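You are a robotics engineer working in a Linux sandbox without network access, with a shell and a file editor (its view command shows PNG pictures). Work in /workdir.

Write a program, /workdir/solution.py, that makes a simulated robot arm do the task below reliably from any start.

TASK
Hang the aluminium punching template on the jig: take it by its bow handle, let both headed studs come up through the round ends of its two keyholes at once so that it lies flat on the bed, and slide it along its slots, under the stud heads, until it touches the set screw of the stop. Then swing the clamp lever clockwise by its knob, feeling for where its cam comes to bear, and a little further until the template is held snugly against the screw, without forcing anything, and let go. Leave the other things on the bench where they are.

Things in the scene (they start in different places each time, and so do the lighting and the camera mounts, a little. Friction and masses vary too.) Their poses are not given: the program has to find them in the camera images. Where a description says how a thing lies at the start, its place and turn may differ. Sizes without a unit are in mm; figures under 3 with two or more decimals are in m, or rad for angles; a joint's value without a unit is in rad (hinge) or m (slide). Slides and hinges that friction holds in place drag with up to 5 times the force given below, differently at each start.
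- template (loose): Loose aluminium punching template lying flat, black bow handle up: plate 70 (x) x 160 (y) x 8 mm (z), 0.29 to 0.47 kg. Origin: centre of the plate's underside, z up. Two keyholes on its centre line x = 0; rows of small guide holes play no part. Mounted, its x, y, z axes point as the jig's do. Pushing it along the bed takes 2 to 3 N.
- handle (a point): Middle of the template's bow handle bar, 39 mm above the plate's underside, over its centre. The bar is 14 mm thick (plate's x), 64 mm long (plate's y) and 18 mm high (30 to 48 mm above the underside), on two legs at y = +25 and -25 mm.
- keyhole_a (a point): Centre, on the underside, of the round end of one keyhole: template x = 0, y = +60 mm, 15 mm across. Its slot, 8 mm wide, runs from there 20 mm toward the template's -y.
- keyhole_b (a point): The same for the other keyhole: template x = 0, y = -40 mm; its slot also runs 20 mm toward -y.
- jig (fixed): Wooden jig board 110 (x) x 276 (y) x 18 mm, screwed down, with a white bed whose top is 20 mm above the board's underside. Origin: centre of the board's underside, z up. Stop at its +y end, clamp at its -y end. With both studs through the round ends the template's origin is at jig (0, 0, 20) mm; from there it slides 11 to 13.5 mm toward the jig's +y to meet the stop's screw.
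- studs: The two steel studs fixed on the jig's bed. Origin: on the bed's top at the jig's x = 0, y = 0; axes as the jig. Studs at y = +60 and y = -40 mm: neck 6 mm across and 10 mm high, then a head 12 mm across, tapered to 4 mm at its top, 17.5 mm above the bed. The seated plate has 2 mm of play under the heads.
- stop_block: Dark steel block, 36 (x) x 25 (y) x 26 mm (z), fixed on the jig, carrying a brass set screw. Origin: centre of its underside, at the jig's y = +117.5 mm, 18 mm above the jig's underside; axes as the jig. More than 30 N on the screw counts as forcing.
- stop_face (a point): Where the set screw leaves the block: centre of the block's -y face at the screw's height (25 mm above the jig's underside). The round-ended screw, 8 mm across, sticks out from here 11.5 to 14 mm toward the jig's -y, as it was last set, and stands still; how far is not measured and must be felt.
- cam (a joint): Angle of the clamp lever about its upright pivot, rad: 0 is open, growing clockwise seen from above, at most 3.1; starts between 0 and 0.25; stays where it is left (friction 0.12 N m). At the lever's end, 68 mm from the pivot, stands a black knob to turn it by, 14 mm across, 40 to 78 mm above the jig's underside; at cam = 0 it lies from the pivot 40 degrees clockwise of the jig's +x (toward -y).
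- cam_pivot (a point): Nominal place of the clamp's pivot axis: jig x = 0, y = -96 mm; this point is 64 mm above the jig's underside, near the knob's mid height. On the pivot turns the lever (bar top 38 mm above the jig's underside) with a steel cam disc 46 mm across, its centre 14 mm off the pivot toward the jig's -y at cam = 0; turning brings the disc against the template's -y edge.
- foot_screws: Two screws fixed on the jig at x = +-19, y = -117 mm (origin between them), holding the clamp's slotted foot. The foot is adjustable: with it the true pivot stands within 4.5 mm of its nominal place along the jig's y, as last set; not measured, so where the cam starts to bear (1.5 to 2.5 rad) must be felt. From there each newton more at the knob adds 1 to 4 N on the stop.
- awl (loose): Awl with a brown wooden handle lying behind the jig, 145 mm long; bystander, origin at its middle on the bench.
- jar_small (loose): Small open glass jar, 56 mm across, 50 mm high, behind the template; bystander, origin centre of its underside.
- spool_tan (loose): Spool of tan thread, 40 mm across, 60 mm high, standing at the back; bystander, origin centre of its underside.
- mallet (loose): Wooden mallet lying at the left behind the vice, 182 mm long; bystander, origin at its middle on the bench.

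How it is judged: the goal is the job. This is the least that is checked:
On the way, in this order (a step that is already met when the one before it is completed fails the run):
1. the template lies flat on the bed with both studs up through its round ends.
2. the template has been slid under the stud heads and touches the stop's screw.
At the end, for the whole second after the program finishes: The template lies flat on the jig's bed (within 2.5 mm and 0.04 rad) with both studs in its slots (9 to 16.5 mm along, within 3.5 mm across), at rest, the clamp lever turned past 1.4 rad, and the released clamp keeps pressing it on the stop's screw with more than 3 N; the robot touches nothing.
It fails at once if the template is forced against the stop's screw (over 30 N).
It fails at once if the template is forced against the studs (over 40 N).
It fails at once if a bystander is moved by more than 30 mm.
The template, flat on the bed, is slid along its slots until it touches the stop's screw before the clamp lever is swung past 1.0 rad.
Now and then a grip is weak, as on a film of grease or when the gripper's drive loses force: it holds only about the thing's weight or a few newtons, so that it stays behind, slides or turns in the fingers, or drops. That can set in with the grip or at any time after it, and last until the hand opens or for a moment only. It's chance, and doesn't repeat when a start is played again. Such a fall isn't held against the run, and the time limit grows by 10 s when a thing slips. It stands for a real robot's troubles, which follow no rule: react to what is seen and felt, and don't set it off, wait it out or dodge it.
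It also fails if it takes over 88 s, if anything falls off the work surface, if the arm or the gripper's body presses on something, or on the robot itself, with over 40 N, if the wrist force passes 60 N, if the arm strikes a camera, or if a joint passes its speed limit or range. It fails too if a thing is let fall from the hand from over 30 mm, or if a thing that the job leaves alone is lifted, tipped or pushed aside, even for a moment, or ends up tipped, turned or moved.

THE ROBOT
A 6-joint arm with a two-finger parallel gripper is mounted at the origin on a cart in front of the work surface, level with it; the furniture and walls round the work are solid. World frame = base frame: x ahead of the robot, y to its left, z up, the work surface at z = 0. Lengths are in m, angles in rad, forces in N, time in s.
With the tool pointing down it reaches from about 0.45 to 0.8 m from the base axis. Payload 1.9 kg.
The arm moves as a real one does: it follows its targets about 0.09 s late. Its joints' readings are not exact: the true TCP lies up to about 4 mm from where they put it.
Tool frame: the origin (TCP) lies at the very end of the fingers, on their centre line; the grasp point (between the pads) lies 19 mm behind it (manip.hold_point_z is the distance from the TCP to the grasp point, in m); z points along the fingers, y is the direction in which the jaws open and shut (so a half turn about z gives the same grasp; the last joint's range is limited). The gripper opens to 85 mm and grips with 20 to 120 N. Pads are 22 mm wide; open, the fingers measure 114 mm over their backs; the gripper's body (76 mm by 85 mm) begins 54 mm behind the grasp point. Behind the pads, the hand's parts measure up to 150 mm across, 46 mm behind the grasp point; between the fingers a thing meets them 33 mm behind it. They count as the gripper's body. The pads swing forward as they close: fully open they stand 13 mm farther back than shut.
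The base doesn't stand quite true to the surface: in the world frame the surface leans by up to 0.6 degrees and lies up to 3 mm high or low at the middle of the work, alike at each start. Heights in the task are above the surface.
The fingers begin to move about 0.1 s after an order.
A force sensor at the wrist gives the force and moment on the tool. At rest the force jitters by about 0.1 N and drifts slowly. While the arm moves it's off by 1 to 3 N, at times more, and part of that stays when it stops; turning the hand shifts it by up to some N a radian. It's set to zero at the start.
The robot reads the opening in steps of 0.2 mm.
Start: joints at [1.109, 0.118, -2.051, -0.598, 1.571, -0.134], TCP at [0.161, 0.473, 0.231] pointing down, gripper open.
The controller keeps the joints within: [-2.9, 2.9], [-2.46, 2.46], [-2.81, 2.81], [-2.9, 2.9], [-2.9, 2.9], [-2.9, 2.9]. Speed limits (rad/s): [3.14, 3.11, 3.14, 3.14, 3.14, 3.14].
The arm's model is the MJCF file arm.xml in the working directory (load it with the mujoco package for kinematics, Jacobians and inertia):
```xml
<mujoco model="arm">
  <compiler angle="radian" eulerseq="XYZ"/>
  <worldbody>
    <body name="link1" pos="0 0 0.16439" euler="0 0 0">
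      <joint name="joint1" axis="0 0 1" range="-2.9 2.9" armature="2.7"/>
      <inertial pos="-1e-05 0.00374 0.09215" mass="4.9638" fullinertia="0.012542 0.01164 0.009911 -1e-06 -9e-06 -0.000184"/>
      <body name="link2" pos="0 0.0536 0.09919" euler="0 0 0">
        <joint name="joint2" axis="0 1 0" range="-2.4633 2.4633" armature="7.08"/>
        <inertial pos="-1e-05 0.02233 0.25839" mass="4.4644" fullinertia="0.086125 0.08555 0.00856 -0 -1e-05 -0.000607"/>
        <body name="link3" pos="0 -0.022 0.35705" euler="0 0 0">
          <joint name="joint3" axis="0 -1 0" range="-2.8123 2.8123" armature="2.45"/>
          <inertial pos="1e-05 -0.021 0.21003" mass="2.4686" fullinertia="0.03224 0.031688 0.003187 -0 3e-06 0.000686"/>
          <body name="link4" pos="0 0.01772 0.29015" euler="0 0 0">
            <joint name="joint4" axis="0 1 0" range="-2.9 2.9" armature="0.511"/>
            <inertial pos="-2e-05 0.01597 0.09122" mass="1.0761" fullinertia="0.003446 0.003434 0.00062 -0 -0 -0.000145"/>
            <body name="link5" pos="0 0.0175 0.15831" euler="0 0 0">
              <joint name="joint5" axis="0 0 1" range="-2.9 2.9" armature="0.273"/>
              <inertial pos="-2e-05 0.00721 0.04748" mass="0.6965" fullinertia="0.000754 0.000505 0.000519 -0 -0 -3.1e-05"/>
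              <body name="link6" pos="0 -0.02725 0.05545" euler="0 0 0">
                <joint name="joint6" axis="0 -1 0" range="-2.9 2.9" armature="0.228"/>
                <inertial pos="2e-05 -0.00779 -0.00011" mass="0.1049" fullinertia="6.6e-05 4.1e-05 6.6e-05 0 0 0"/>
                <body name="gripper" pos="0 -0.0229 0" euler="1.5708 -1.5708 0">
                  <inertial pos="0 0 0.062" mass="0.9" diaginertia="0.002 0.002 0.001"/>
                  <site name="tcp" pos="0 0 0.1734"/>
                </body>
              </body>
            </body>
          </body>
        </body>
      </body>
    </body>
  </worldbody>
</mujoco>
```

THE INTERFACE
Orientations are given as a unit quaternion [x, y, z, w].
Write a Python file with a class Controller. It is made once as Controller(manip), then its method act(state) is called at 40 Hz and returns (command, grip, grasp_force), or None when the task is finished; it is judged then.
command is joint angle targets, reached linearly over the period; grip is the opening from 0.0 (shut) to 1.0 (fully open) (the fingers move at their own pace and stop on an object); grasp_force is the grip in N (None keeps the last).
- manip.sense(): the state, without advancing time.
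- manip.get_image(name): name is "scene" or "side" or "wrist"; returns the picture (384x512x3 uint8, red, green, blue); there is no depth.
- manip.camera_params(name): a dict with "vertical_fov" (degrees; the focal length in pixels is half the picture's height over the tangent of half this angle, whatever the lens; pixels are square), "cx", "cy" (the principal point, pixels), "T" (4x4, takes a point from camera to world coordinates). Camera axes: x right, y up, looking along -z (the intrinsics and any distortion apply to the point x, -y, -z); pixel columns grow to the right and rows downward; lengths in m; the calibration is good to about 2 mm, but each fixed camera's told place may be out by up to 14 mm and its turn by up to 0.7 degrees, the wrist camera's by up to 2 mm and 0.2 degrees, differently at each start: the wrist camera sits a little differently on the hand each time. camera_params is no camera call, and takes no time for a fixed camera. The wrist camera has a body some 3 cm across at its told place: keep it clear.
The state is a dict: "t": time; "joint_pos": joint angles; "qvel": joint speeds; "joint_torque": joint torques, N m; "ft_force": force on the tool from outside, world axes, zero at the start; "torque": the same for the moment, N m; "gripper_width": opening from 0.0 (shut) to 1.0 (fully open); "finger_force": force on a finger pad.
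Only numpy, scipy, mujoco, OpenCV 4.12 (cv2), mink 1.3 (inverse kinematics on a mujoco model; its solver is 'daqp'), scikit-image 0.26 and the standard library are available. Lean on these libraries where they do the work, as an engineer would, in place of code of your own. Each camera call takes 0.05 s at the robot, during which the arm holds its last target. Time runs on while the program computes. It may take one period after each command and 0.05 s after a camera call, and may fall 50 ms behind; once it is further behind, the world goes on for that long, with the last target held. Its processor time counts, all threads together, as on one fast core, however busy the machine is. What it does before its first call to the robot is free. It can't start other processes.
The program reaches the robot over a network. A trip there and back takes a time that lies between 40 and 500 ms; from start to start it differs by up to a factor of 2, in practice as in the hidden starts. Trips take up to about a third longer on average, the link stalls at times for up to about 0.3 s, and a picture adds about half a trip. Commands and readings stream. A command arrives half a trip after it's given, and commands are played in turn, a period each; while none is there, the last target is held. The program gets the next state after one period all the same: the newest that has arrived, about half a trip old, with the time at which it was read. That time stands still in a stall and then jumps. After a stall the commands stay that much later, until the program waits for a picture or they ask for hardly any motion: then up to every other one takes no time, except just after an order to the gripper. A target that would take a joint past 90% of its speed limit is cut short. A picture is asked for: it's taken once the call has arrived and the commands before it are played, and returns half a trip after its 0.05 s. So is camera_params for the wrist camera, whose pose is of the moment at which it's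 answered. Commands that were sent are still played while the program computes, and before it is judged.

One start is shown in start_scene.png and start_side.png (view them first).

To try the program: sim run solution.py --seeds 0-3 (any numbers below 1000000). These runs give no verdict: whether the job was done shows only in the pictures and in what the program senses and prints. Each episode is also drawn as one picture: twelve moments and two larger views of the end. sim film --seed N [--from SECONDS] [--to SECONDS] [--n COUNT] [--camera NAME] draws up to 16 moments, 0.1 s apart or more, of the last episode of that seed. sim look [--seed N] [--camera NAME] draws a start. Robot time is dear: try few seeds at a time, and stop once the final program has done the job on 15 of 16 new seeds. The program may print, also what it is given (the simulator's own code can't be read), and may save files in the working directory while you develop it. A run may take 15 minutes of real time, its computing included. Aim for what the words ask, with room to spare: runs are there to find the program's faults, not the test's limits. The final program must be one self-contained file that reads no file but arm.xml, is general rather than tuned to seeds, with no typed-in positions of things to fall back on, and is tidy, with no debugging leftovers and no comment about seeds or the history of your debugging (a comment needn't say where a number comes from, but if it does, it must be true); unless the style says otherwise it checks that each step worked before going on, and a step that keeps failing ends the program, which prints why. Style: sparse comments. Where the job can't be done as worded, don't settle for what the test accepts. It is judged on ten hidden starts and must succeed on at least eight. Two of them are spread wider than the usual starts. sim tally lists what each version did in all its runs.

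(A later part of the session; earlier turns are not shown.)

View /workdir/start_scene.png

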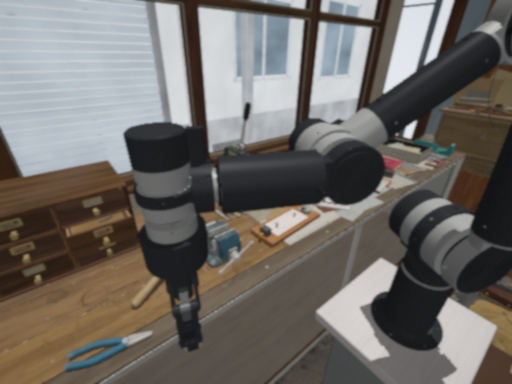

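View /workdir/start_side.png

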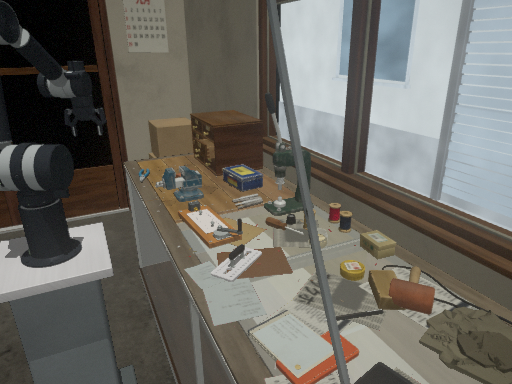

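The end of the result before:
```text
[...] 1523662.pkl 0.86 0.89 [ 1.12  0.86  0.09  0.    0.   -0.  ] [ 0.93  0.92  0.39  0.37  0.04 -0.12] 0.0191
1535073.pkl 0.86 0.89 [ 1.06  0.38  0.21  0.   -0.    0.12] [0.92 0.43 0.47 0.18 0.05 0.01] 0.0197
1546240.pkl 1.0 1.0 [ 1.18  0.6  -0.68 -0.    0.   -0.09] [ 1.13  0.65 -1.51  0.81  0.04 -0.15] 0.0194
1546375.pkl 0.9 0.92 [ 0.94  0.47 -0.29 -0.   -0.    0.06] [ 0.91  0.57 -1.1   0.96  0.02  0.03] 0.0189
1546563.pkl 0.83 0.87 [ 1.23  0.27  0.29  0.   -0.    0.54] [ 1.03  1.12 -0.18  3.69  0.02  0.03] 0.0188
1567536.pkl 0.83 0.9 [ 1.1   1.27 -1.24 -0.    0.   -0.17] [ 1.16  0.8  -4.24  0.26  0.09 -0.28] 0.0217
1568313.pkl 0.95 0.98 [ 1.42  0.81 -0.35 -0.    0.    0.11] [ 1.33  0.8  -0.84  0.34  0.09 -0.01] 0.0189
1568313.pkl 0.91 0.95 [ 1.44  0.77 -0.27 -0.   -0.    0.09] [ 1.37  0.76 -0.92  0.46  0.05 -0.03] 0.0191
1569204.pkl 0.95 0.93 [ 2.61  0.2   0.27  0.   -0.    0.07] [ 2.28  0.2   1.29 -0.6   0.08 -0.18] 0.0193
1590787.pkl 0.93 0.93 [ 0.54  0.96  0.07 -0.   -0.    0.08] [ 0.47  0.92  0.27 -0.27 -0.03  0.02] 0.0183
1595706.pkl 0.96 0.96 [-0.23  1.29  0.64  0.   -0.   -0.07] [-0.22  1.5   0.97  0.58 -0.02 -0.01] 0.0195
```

```bash
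cd /workdir; python -m pyflakes solution.py 2>/dev/null; awk 'length>120' solution.py; md5sum solution.py; sim run solution.py --seeds 300-307 | grep -v -e drawn -e printed
```

```text
617989c40700577f2d1571cb1f7826a9  solution.py
seed 300: ran (43.82 s, 1.0 s of it while the program computed)
  peaks (forces smoothed over 0.04 s; joint_speed as a share of its limit): {'wrist_N': 10.96, 'joint_speed': 0.6}
      4.8 s  jig at (514.8, -8.1, 2.0) mm, turn -0.096, lean 0.004 (fit 1.00)
      6.6 s  template at (500.1, -286.3, 1.0) mm, turn -0.775, lean 0.005 (fit 1.00)
     20.9 s  template on the studs at (0.3, 0.4, 19.2) mm, turn -0.003, lean 0.001
     27.1 s  slid until 9.3 N was felt; template at (0.4, 11.8, 19.3) mm, turn 0.001, lean 0.000 (fit 0.93)
     28.8 s  lever at 0.13 rad, pivot at -97.3 mm (fit 0.82)
     40.4 s  cam bears: 5.1 N at the knob over a drag of 4.5 N, at 2.19 rad
     42.5 s  lever at 2.16 rad, pivot at -97.4 mm (fit 0.90)
     42.5 s  done
seed 301: ran (43.45 s, 0.97 s of it while the program computed)
  peaks (forces smoothed over 0.04 s; joint_speed as a share of its limit): {'wrist_N': 8.89, 'joint_speed': 0.68}
      4.8 s  jig at (537.4, -75.6, 1.6) mm, turn 0.174, lean 0.004 (fit 1.00)
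      6.7 s  template at (574.8, -299.2, 1.3) mm, turn -1.497, lean 0.004 (fit 1.00)
     21.0 s  template on the studs at (0.6, -0.4, 19.1) mm, turn 0.001, lean 0.001
     27.8 s  slid until 8.6 N was felt; template at (-0.1, 12.3, 19.6) mm, turn -0.000, lean 0.000 (fit 0.95)
     29.2 s  lever at 0.01 rad, pivot at -97.3 mm (fit 0.83)
     40.0 s  cam bears: 5.2 N at the knob over a drag of 2.2 N, at 2.19 rad
     42.1 s  lever at 2.14 rad, pivot at -97.6 mm (fit 0.89)
     42.1 s  done
seed 302: ran (44.1 s, 0.98 s of it while the program computed)
  peaks (forces smoothed over 0.04 s; joint_speed as a share of its limit): {'wrist_N': 11.45, 'joint_speed': 0.62}
      5.1 s  jig at (496.3, 7.8, 1.7) mm, turn 0.025, lean 0.004 (fit 1.00)
      6.9 s  template at (503.7, -303.6, 1.2) mm, turn -0.646, lean 0.005 (fit 1.00)
     20.9 s  template on the studs at (0.4, -0.1, 19.2) mm, turn -0.002, lean 0.001
     27.2 s  slid until 8.8 N was felt; template at (0.4, 11.2, 20.2) mm, turn -0.005, lean 0.000 (fit 0.92)
     28.8 s  lever at 0.21 rad, pivot at -99.1 mm (fit 0.89)
     40.9 s  cam bears: 4.9 N at the knob over a drag of 6.2 N, at 2.27 rad
     42.8 s  lever at 2.22 rad, pivot at -99.3 mm (fit 0.94)
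     42.8 s  done
seed 303: ran (45.52 s, 1.48 s of it while the program computed)
  peaks (forces smoothed over 0.04 s; joint_speed as a share of its limit): {'wrist_N': 14.28, 'joint_speed': 0.59}
      6.8 s  jig at (500.6, -170.6, 1.6) mm, turn -0.088, lean 0.003 (fit 1.00)
      8.3 s  template at (438.8, -417.6, 0.1) mm, turn -1.131, lean 0.005 (fit 0.97)
     22.6 s  template on the studs at (0.3, -0.1, 18.8) mm, turn -0.001, lean 0.001
     29.1 s  slid until 8.6 N was felt; template at (-0.8, 13.0, 19.6) mm, turn 0.000, lean 0.000 (fit 0.97)
     30.5 s  lever at 0.05 rad, pivot at -96.6 mm (fit 0.84)
     42.1 s  cam bears: 5.4 N at the knob over a drag of 5.3 N, at 2.20 rad
     44.2 s  lever at 2.19 rad, pivot at -96.7 mm (fit 0.88)
     44.2 s  done
seed 304: ran (47.35 s, 1.43 s of it while the program computed)
  peaks (forces smoothed over 0.04 s; joint_speed as a share of its limit): {'wrist_N': 10.77, 'joint_speed': 0.6}
      7.2 s  jig at (494.8, -85.0, 0.9) mm, turn 0.052, lean 0.004 (fit 1.00)
      8.9 s  template at (407.3, -317.3, -0.5) mm, turn -1.661, lean 0.005 (fit 0.96)
     23.4 s  template on the studs at (0.5, 0.0, 19.1) mm, turn -0.002, lean 0.002
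     31.0 s  slid until 10.2 N was felt; template at (-0.9, 13.9, 19.5) mm, turn -0.001, lean 0.000 (fit 0.90)
     32.6 s  lever at 0.09 rad, pivot at -97.4 mm (fit 0.81)
     44.0 s  cam bears: 4.9 N at the knob over a drag of 3.9 N, at 2.33 rad
     46.0 s  lever at 2.31 rad, pivot at -97.7 mm (fit 0.85)
     46.0 s  done
seed 305: ran (42.75 s, 0.98 s of it while the program computed)
  peaks (forces smoothed over 0.04 s; joint_speed as a share of its limit): {'wrist_N': 9.71, 'joint_speed': 0.62}
      4.7 s  jig at (481.0, 10.5, 0.9) mm, turn 0.025, lean 0.004 (fit 1.00)
      6.6 s  template at (459.5, -374.0, -0.3) mm, turn -1.084, lean 0.007 (fit 0.97)
     21.5 s  template on the studs at (0.3, 0.6, 18.4) mm, turn -0.004, lean 0.001
     27.4 s  slid until 8.9 N was felt; template at (-0.1, 11.7, 19.9) mm, turn -0.004, lean 0.000 (fit 0.90)
     28.9 s  lever at 0.03 rad, pivot at -94.1 mm (fit 0.84)
     39.4 s  cam bears: 4.7 N at the knob over a drag of 5.0 N, at 1.91 rad
     41.4 s  lever at 1.88 rad, pivot at -94.2 mm (fit 0.96)
     41.4 s  done
seed 306: ran (46.76 s, 1.51 s of it while the program computed)
  peaks (forces smoothed over 0.04 s; joint_speed as a share of its limit): {'wrist_N': 17.02, 'joint_speed': 0.67}
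      6.8 s  jig at (468.0, -101.7, 1.1) mm, turn 0.146, lean 0.002 (fit 1.00)
      8.7 s  template at (502.0, -390.3, 0.4) mm, turn -1.782, lean 0.004 (fit 0.96)
     23.3 s  template on the studs at (0.5, -0.1, 18.6) mm, turn -0.003, lean 0.002
     29.7 s  slid until 8.4 N was felt; template at (0.5, 12.2, 20.1) mm, turn 0.003, lean 0.000 (fit 0.88)
     31.3 s  lever at 0.01 rad, pivot at -97.5 mm (fit 0.82)
     43.4 s  cam bears: 5.0 N at the knob over a drag of 7.7 N, at 2.25 rad
     45.4 s  lever at 2.21 rad, pivot at -97.7 mm (fit 0.91)
     45.4 s  done
seed 307: ran (63.33 s, 2.16 s of it while the program computed)
  peaks (forces smoothed over 0.04 s; joint_speed as a share of its limit): {'wrist_N': 13.69, 'joint_speed': 0.66}
      4.9 s  jig at (434.2, 0.6, 0.7) mm, turn 0.168, lean 0.003 (fit 1.00)
      6.9 s  template at (489.8, -369.9, 0.9) mm, turn -0.550, lean 0.005 (fit 0.99)
     10.9 s  the template slipped from the fingers
     14.2 s  template sought again: (-7.3, -379.9, 0.1) mm, turn -0.714, lean 0.002 from the jig (fit 1.00)
     16.6 s  template at (493.0, -371.2, 0.4) mm, turn -0.545, lean 0.006 (fit 1.00)
     20.6 s  the template slipped from the fingers
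     23.7 s  template sought again: (-4.8, -382.2, 0.1) mm, turn -0.709, lean 0.002 from the jig (fit 1.00)
     26.0 s  template at (495.8, -373.0, 0.4) mm, turn -0.540, lean 0.006 (fit 1.00)
     40.9 s  template on the studs at (0.2, -0.1, 18.4) mm, turn -0.003, lean 0.002
     47.4 s  slid until 9.9 N was felt; template at (0.1, 13.3, 19.7) mm, turn -0.002, lean 0.000 (fit 0.92)
     48.9 s  lever at 0.06 rad, pivot at -94.6 mm (fit 0.84)
     59.9 s  cam bears: 5.2 N at the knob over a drag of 4.9 N, at 2.07 rad
     62.0 s  lever at 2.06 rad, pivot at -94.9 mm (fit 0.87)
     62.0 s  done
8 run
```

```bash
cd /workdir; sim run solution.py --seeds 308-315 | grep -v -e printed
```

```text
seed 308: ran (41.91 s, 1.02 s of it while the program computed)
  peaks (forces smoothed over 0.04 s; joint_speed as a share of its limit): {'wrist_N': 16.72, 'joint_speed': 0.63}
      4.6 s  jig at (480.9, -12.3, 1.5) mm, turn 0.006, lean 0.002 (fit 1.00)
      6.5 s  template at (540.7, -338.3, 1.6) mm, turn -0.591, lean 0.004 (fit 0.99)
     20.6 s  template on the studs at (0.4, -0.1, 18.9) mm, turn 0.000, lean 0.001
     26.7 s  slid until 8.7 N was felt; template at (0.3, 12.4, 19.9) mm, turn -0.000, lean 0.000 (fit 0.94)
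     28.3 s  lever at 0.20 rad, pivot at -92.9 mm (fit 0.84)
     38.6 s  cam bears: 5.1 N at the knob over a drag of 7.7 N, at 1.86 rad
     40.6 s  lever at 1.84 rad, pivot at -93.2 mm (fit 0.91)
     40.6 s  done
seed 309: ran (47.73 s, 1.49 s of it while the program computed)
  peaks (forces smoothed over 0.04 s; joint_speed as a share of its limit): {'wrist_N': 14.14, 'joint_speed': 0.57}
      7.0 s  jig at (454.7, 30.4, 1.2) mm, turn 0.048, lean 0.005 (fit 1.00)
      9.2 s  template at (541.1, -415.8, 1.0) mm, turn -0.972, lean 0.006 (fit 0.98)
     24.1 s  template on the studs at (0.3, 0.3, 18.7) mm, turn -0.004, lean 0.002
     30.8 s  slid until 9.0 N was felt; template at (0.2, 13.0, 19.5) mm, turn 0.004, lean 0.000 (fit 0.89)
     32.5 s  lever at 0.25 rad, pivot at -97.0 mm (fit 0.86)
     44.1 s  cam bears: 4.8 N at the knob over a drag of 4.8 N, at 2.25 rad
     46.4 s  lever at 2.23 rad, pivot at -97.5 mm (fit 0.95)
     46.4 s  done
seed 310: ran (57.17 s, 2.12 s of it while the program computed)
  peaks (forces smoothed over 0.04 s; joint_speed as a share of its limit): {'wrist_N': 13.67, 'joint_speed': 0.55}
      7.1 s  jig at (429.2, -21.4, 1.1) mm, turn 0.077, lean 0.003 (fit 1.00)
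      9.2 s  template at (557.0, -394.7, 0.9) mm, turn -0.857, lean 0.005 (fit 0.98)
     13.2 s  the template slipped from the fingers
     16.1 s  template sought again: (98.9, -384.9, 0.3) mm, turn -0.934, lean 0.000 from the jig (fit 1.00)
     18.2 s  template at (557.9, -395.4, 1.3) mm, turn -0.854, lean 0.005 (fit 0.97)
     32.9 s  template on the studs at (0.3, 0.0, 19.0) mm, turn -0.001, lean 0.001
     39.9 s  slid until 8.9 N was felt; template at (0.7, 13.3, 19.3) mm, turn -0.001, lean 0.000 (fit 0.97)
     41.5 s  lever at 0.11 rad, pivot at -97.4 mm (fit 0.84)
     53.8 s  cam bears: 4.7 N at the knob over a drag of 5.8 N, at 2.34 rad
     55.8 s  lever at 2.31 rad, pivot at -97.6 mm (fit 0.88)
     55.8 s  done
seed 311: ran (48.34 s, 1.45 s of it while the program computed)
  peaks (forces smoothed over 0.04 s; joint_speed as a share of its limit): {'wrist_N': 14.99, 'joint_speed': 0.61}
      6.7 s  jig at (486.8, -124.3, 0.2) mm, turn 0.083, lean 0.002 (fit 1.00)
      8.4 s  template at (496.8, -421.8, -0.8) mm, turn -1.463, lean 0.008 (fit 0.94)
     22.8 s  template on the studs at (0.5, -0.4, 18.1) mm, turn 0.001, lean 0.001
     31.5 s  slid until 8.0 N was felt; template at (0.6, 13.0, 19.5) mm, turn 0.002, lean 0.000 (fit 0.93)
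     33.2 s  lever at 0.05 rad, pivot at -94.1 mm (fit 0.82)
     44.9 s  cam bears: 5.5 N at the knob over a drag of 6.1 N, at 2.05 rad
     47.0 s  lever at 2.02 rad, pivot at -94.2 mm (fit 0.84)
     47.0 s  done
seed 312: ran (44.78 s, 1.45 s of it while the program computed)
  peaks (forces smoothed over 0.04 s; joint_speed as a share of its limit): {'wrist_N': 12.19, 'joint_speed': 0.57}
      6.9 s  jig at (485.5, -23.2, 1.9) mm, turn -0.189, lean 0.004 (fit 1.00)
      8.8 s  template at (452.7, -418.6, 0.4) mm, turn -0.852, lean 0.006 (fit 0.86)
     23.1 s  template on the studs at (0.3, 0.4, 19.2) mm, turn 0.001, lean 0.001
     29.4 s  slid until 9.1 N was felt; template at (0.0, 11.4, 20.0) mm, turn -0.003, lean 0.000 (fit 0.94)
     31.0 s  lever at 0.24 rad, pivot at -98.7 mm (fit 0.86)
     41.5 s  cam bears: 4.8 N at the knob over a drag of 4.5 N, at 2.20 rad
     43.4 s  lever at 2.18 rad, pivot at -98.7 mm (fit 0.94)
     43.4 s  done
seed 313: ran (45.82 s, 1.44 s of it while the program computed)
  peaks (forces smoothed over 0.04 s; joint_speed as a share of its limit): {'wrist_N': 17.7, 'joint_speed': 0.56}
      7.0 s  jig at (436.2, -60.6, 2.4) mm, turn -0.034, lean 0.002 (fit 1.00)
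      8.8 s  template at (459.2, -386.7, 1.7) mm, turn -0.796, lean 0.004 (fit 0.98)
     23.4 s  template on the studs at (0.4, -0.1, 18.4) mm, turn -0.002, lean 0.002
     29.9 s  slid until 8.6 N was felt; template at (0.5, 12.2, 19.8) mm, turn -0.004, lean 0.000 (fit 0.94)
     31.5 s  lever at 0.01 rad, pivot at -92.9 mm (fit 0.82)
     42.5 s  cam bears: 5.7 N at the knob over a drag of 7.3 N, at 1.84 rad
     44.5 s  lever at 1.83 rad, pivot at -93.1 mm (fit 0.94)
     44.5 s  done
seed 314: ran (43.29 s, 0.98 s of it while the program computed)
  peaks (forces smoothed over 0.04 s; joint_speed as a share of its limit): {'wrist_N': 13.7, 'joint_speed': 0.65}
      4.6 s  jig at (480.8, -27.5, 2.7) mm, turn 0.031, lean 0.003 (fit 1.00)
      6.4 s  template at (473.4, -318.7, 1.9) mm, turn -0.996, lean 0.009 (fit 0.99)
     20.4 s  template on the studs at (0.4, 0.2, 19.4) mm, turn -0.000, lean 0.001
     27.0 s  slid until 8.6 N was felt; template at (0.8, 12.2, 20.0) mm, turn -0.003, lean 0.000 (fit 0.89)
     28.6 s  lever at 0.23 rad, pivot at -96.9 mm (fit 0.79)
     40.0 s  cam bears: 4.8 N at the knob over a drag of 5.3 N, at 2.15 rad
     42.0 s  lever at 2.13 rad, pivot at -97.2 mm (fit 0.91)
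     42.0 s  done
seed 315: ran (44.5 s, 0.97 s of it while the program computed)
  peaks (forces smoothed over 0.04 s; joint_speed as a share of its limit): {'wrist_N': 9.21, 'joint_speed': 0.63}
      4.9 s  jig at (441.9, 25.9, 1.2) mm, turn 0.098, lean 0.003 (fit 1.00)
      6.8 s  template at (555.5, -279.4, 1.6) mm, turn -0.699, lean 0.004 (fit 0.99)
     21.4 s  template on the studs at (0.4, -0.1, 18.6) mm, turn -0.000, lean 0.002
     27.9 s  slid until 8.8 N was felt; template at (0.3, 13.0, 19.9) mm, turn -0.004, lean 0.000 (fit 0.94)
     29.6 s  lever at 0.10 rad, pivot at -98.1 mm (fit 0.86)
     41.1 s  cam bears: 5.2 N at the knob over a drag of 3.3 N, at 2.34 rad
     43.1 s  lever at 2.30 rad, pivot at -98.3 mm (fit 0.92)
     43.1 s  done
seed 308 drawn, picture: /workdir/pics/film_73_308.png
seed 309 drawn, picture: /workdir/pics/film_73_309.png
seed 310 drawn, picture: /workdir/pics/film_73_310.png
seed 311 drawn, picture: /workdir/pics/film_73_311.png
seed 312 drawn, picture: /workdir/pics/film_73_312.png
seed 313 drawn, picture: /workdir/pics/film_73_313.png
seed 314 drawn, picture: /workdir/pics/film_73_314.png
seed 315 drawn, picture: /workdir/pics/film_73_315.png
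8 run
```

```bash
cd /workdir; python -c "
import cv2,glob,numpy as np
I=[cv2.resize(cv2.imread(glob.glob(f'pics/film_*_{s}.png')[0])[675:,:600],(400,300),interpolation=cv2.INTER_AREA) for s in range(300,316)]
cv2.imwrite('/tmp/a.png',np.vstack([np.hstack(I[i:i+4]) for i in range(0,16,4)]))
I=[cv2.imread(glob.glob(f'pics/film_*_{s}.png')[0])[675+180:675+380,600+170:600+470] for s in range(300,316)]
cv2.imwrite('/tmp/b.png',cv2.resize(np.vstack([np.hstack(I[i:i+4]) for i in range(0,16,4)]),None,fx=1.35,fy=1.35))"; sim tally; md5sum solution.py; grep -n -i -e seed -e dbg -e "print(" solution.py
```

View /tmp/a.png

View /tmp/b.png

```text
versions 1-4: 9 runs
version 5, dev/run.py: 4 runs, on seeds 2-5; peak wrist force 13 N, highest fall 0 mm, largest shift of a thing to be left alone 0 mm
version 6, dev/run.py: 8 runs, on seeds 6-13; peak wrist force 18 N, highest fall 50 mm, largest shift of a thing to be left alone 0 mm
version 7, dev/run_drop.py: 4 runs, on seeds 2-5; peak wrist force 68 N, highest fall 50 mm, largest shift of a thing to be left alone 0 mm
version 8, dev/run_drop.py: 4 runs, on seeds 2-5; peak wrist force 15 N, highest fall 501 mm, largest shift of a thing to be left alone 0 mm
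version 9, dev/run_drop.py: 3 runs, on seeds 2-4; peak wrist force 14 N, highest fall 484 mm, largest shift of a thing to be left alone 0 mm
version 10, dev/run_drop.py: 4 runs, on seeds 2-5; peak wrist force 14 N, highest fall 48 mm, largest shift of a thing to be left alone 77 mm
version 11, solution.py: 8 runs, on seeds 100-107; peak wrist force 17 N, highest fall 0 mm, largest shift of a thing to be left alone 0 mm
version 12, dev/run.py: 3 runs, on seeds 105-107; peak wrist force 18 N, highest fall 0 mm, largest shift of a thing to be left alone 0 mm
version 13, solution.py: 8 runs, on seeds 200-207; peak wrist force 31 N, highest fall 0 mm, largest shift of a thing to be left alone 0 mm
version 14, dev/run.py: 1 runs, on seeds 200; peak wrist force 15 N, highest fall 0 mm, largest shift of a thing to be left alone 0 mm
version 15, dev/run.py: 1 runs, on seeds 205; peak wrist force 10 N, highest fall 0 mm, largest shift of a thing to be left alone 0 mm
version 16, solution.py as it stands: 16 runs, on seeds 300-315; peak wrist force 18 N, highest fall 0 mm, largest shift of a thing to be left alone 0 mm
617989c40700577f2d1571cb1f7826a9  solution.py
505:        print(f"{self.arm.states[-1]['t']:5.1f} s  {text}")
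```

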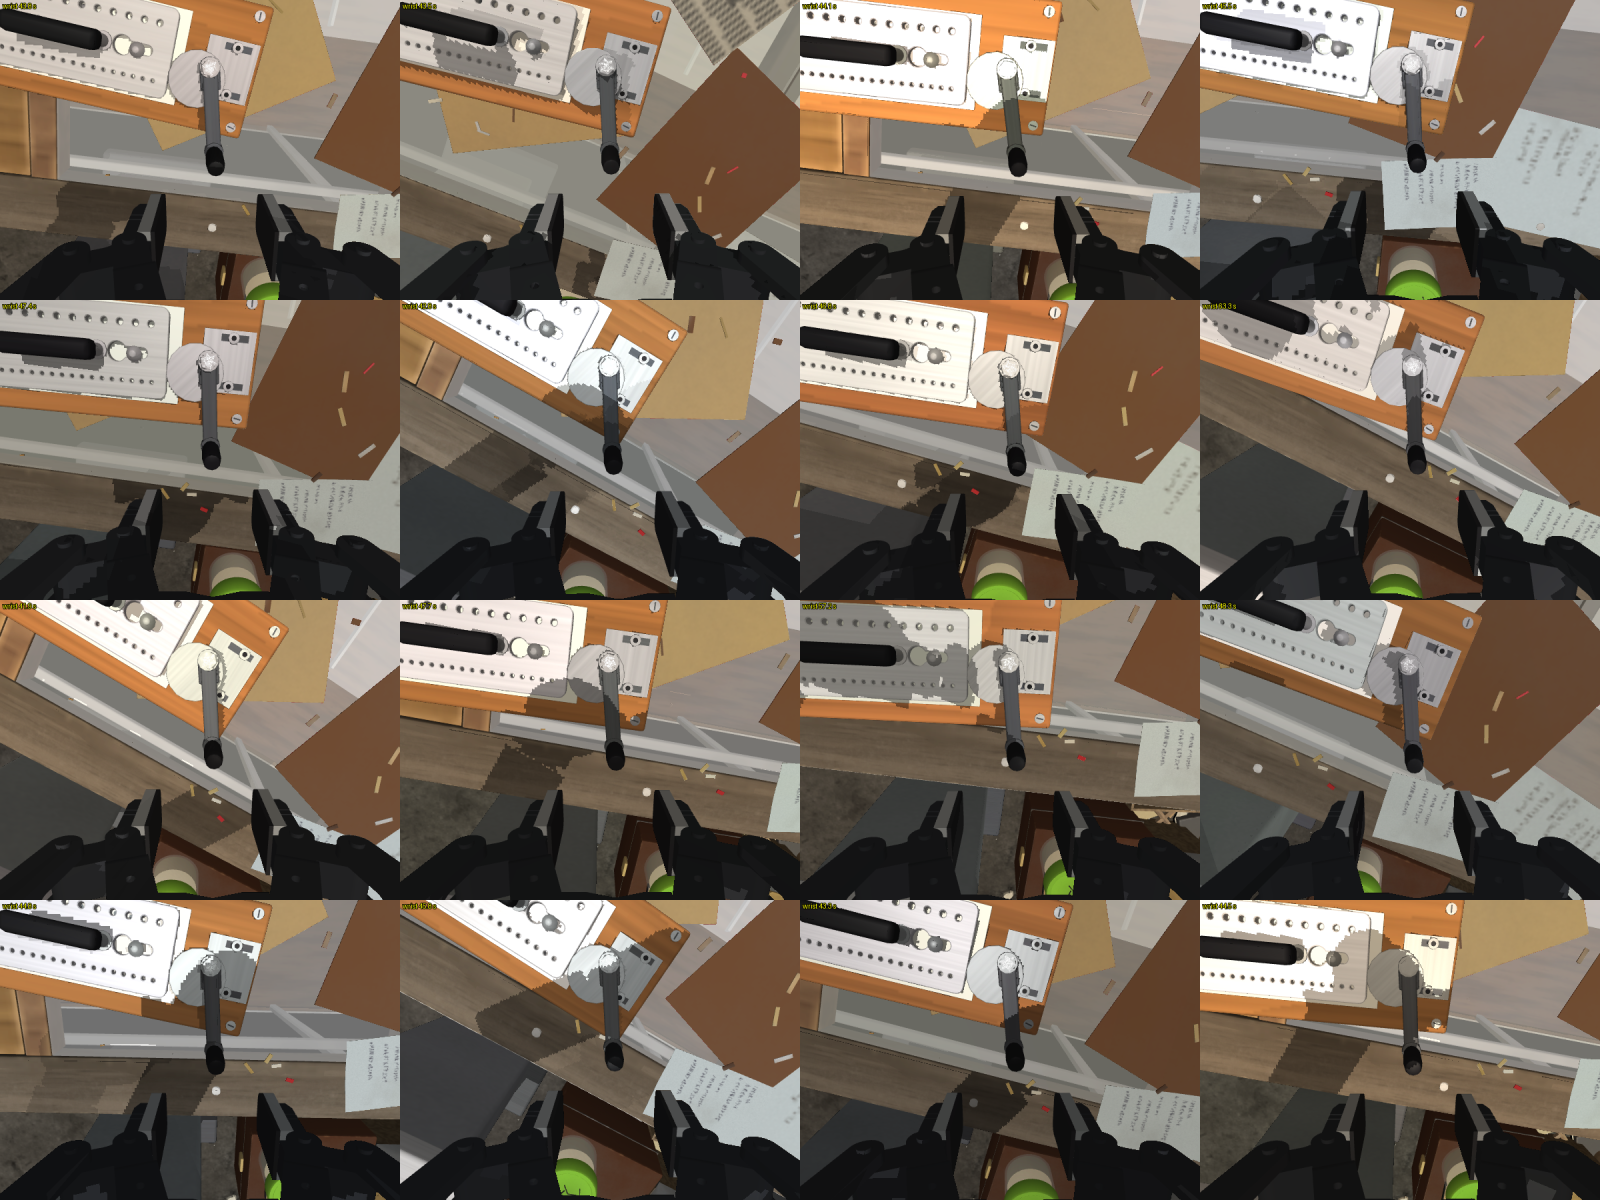

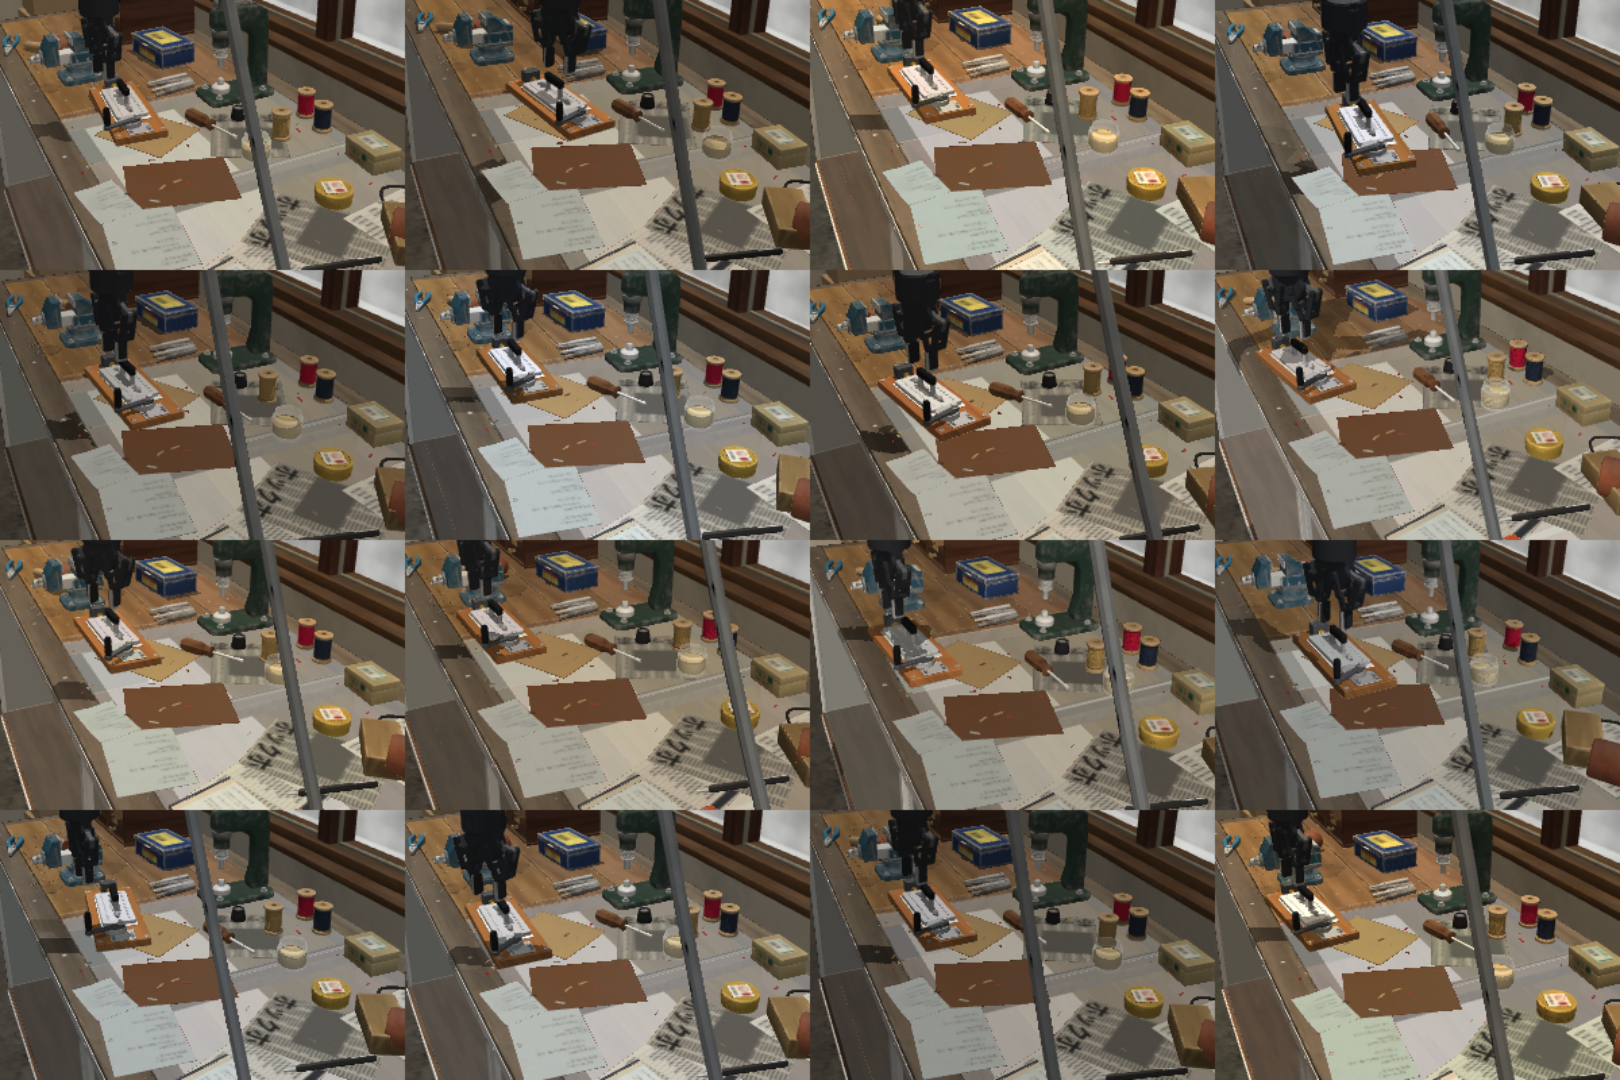

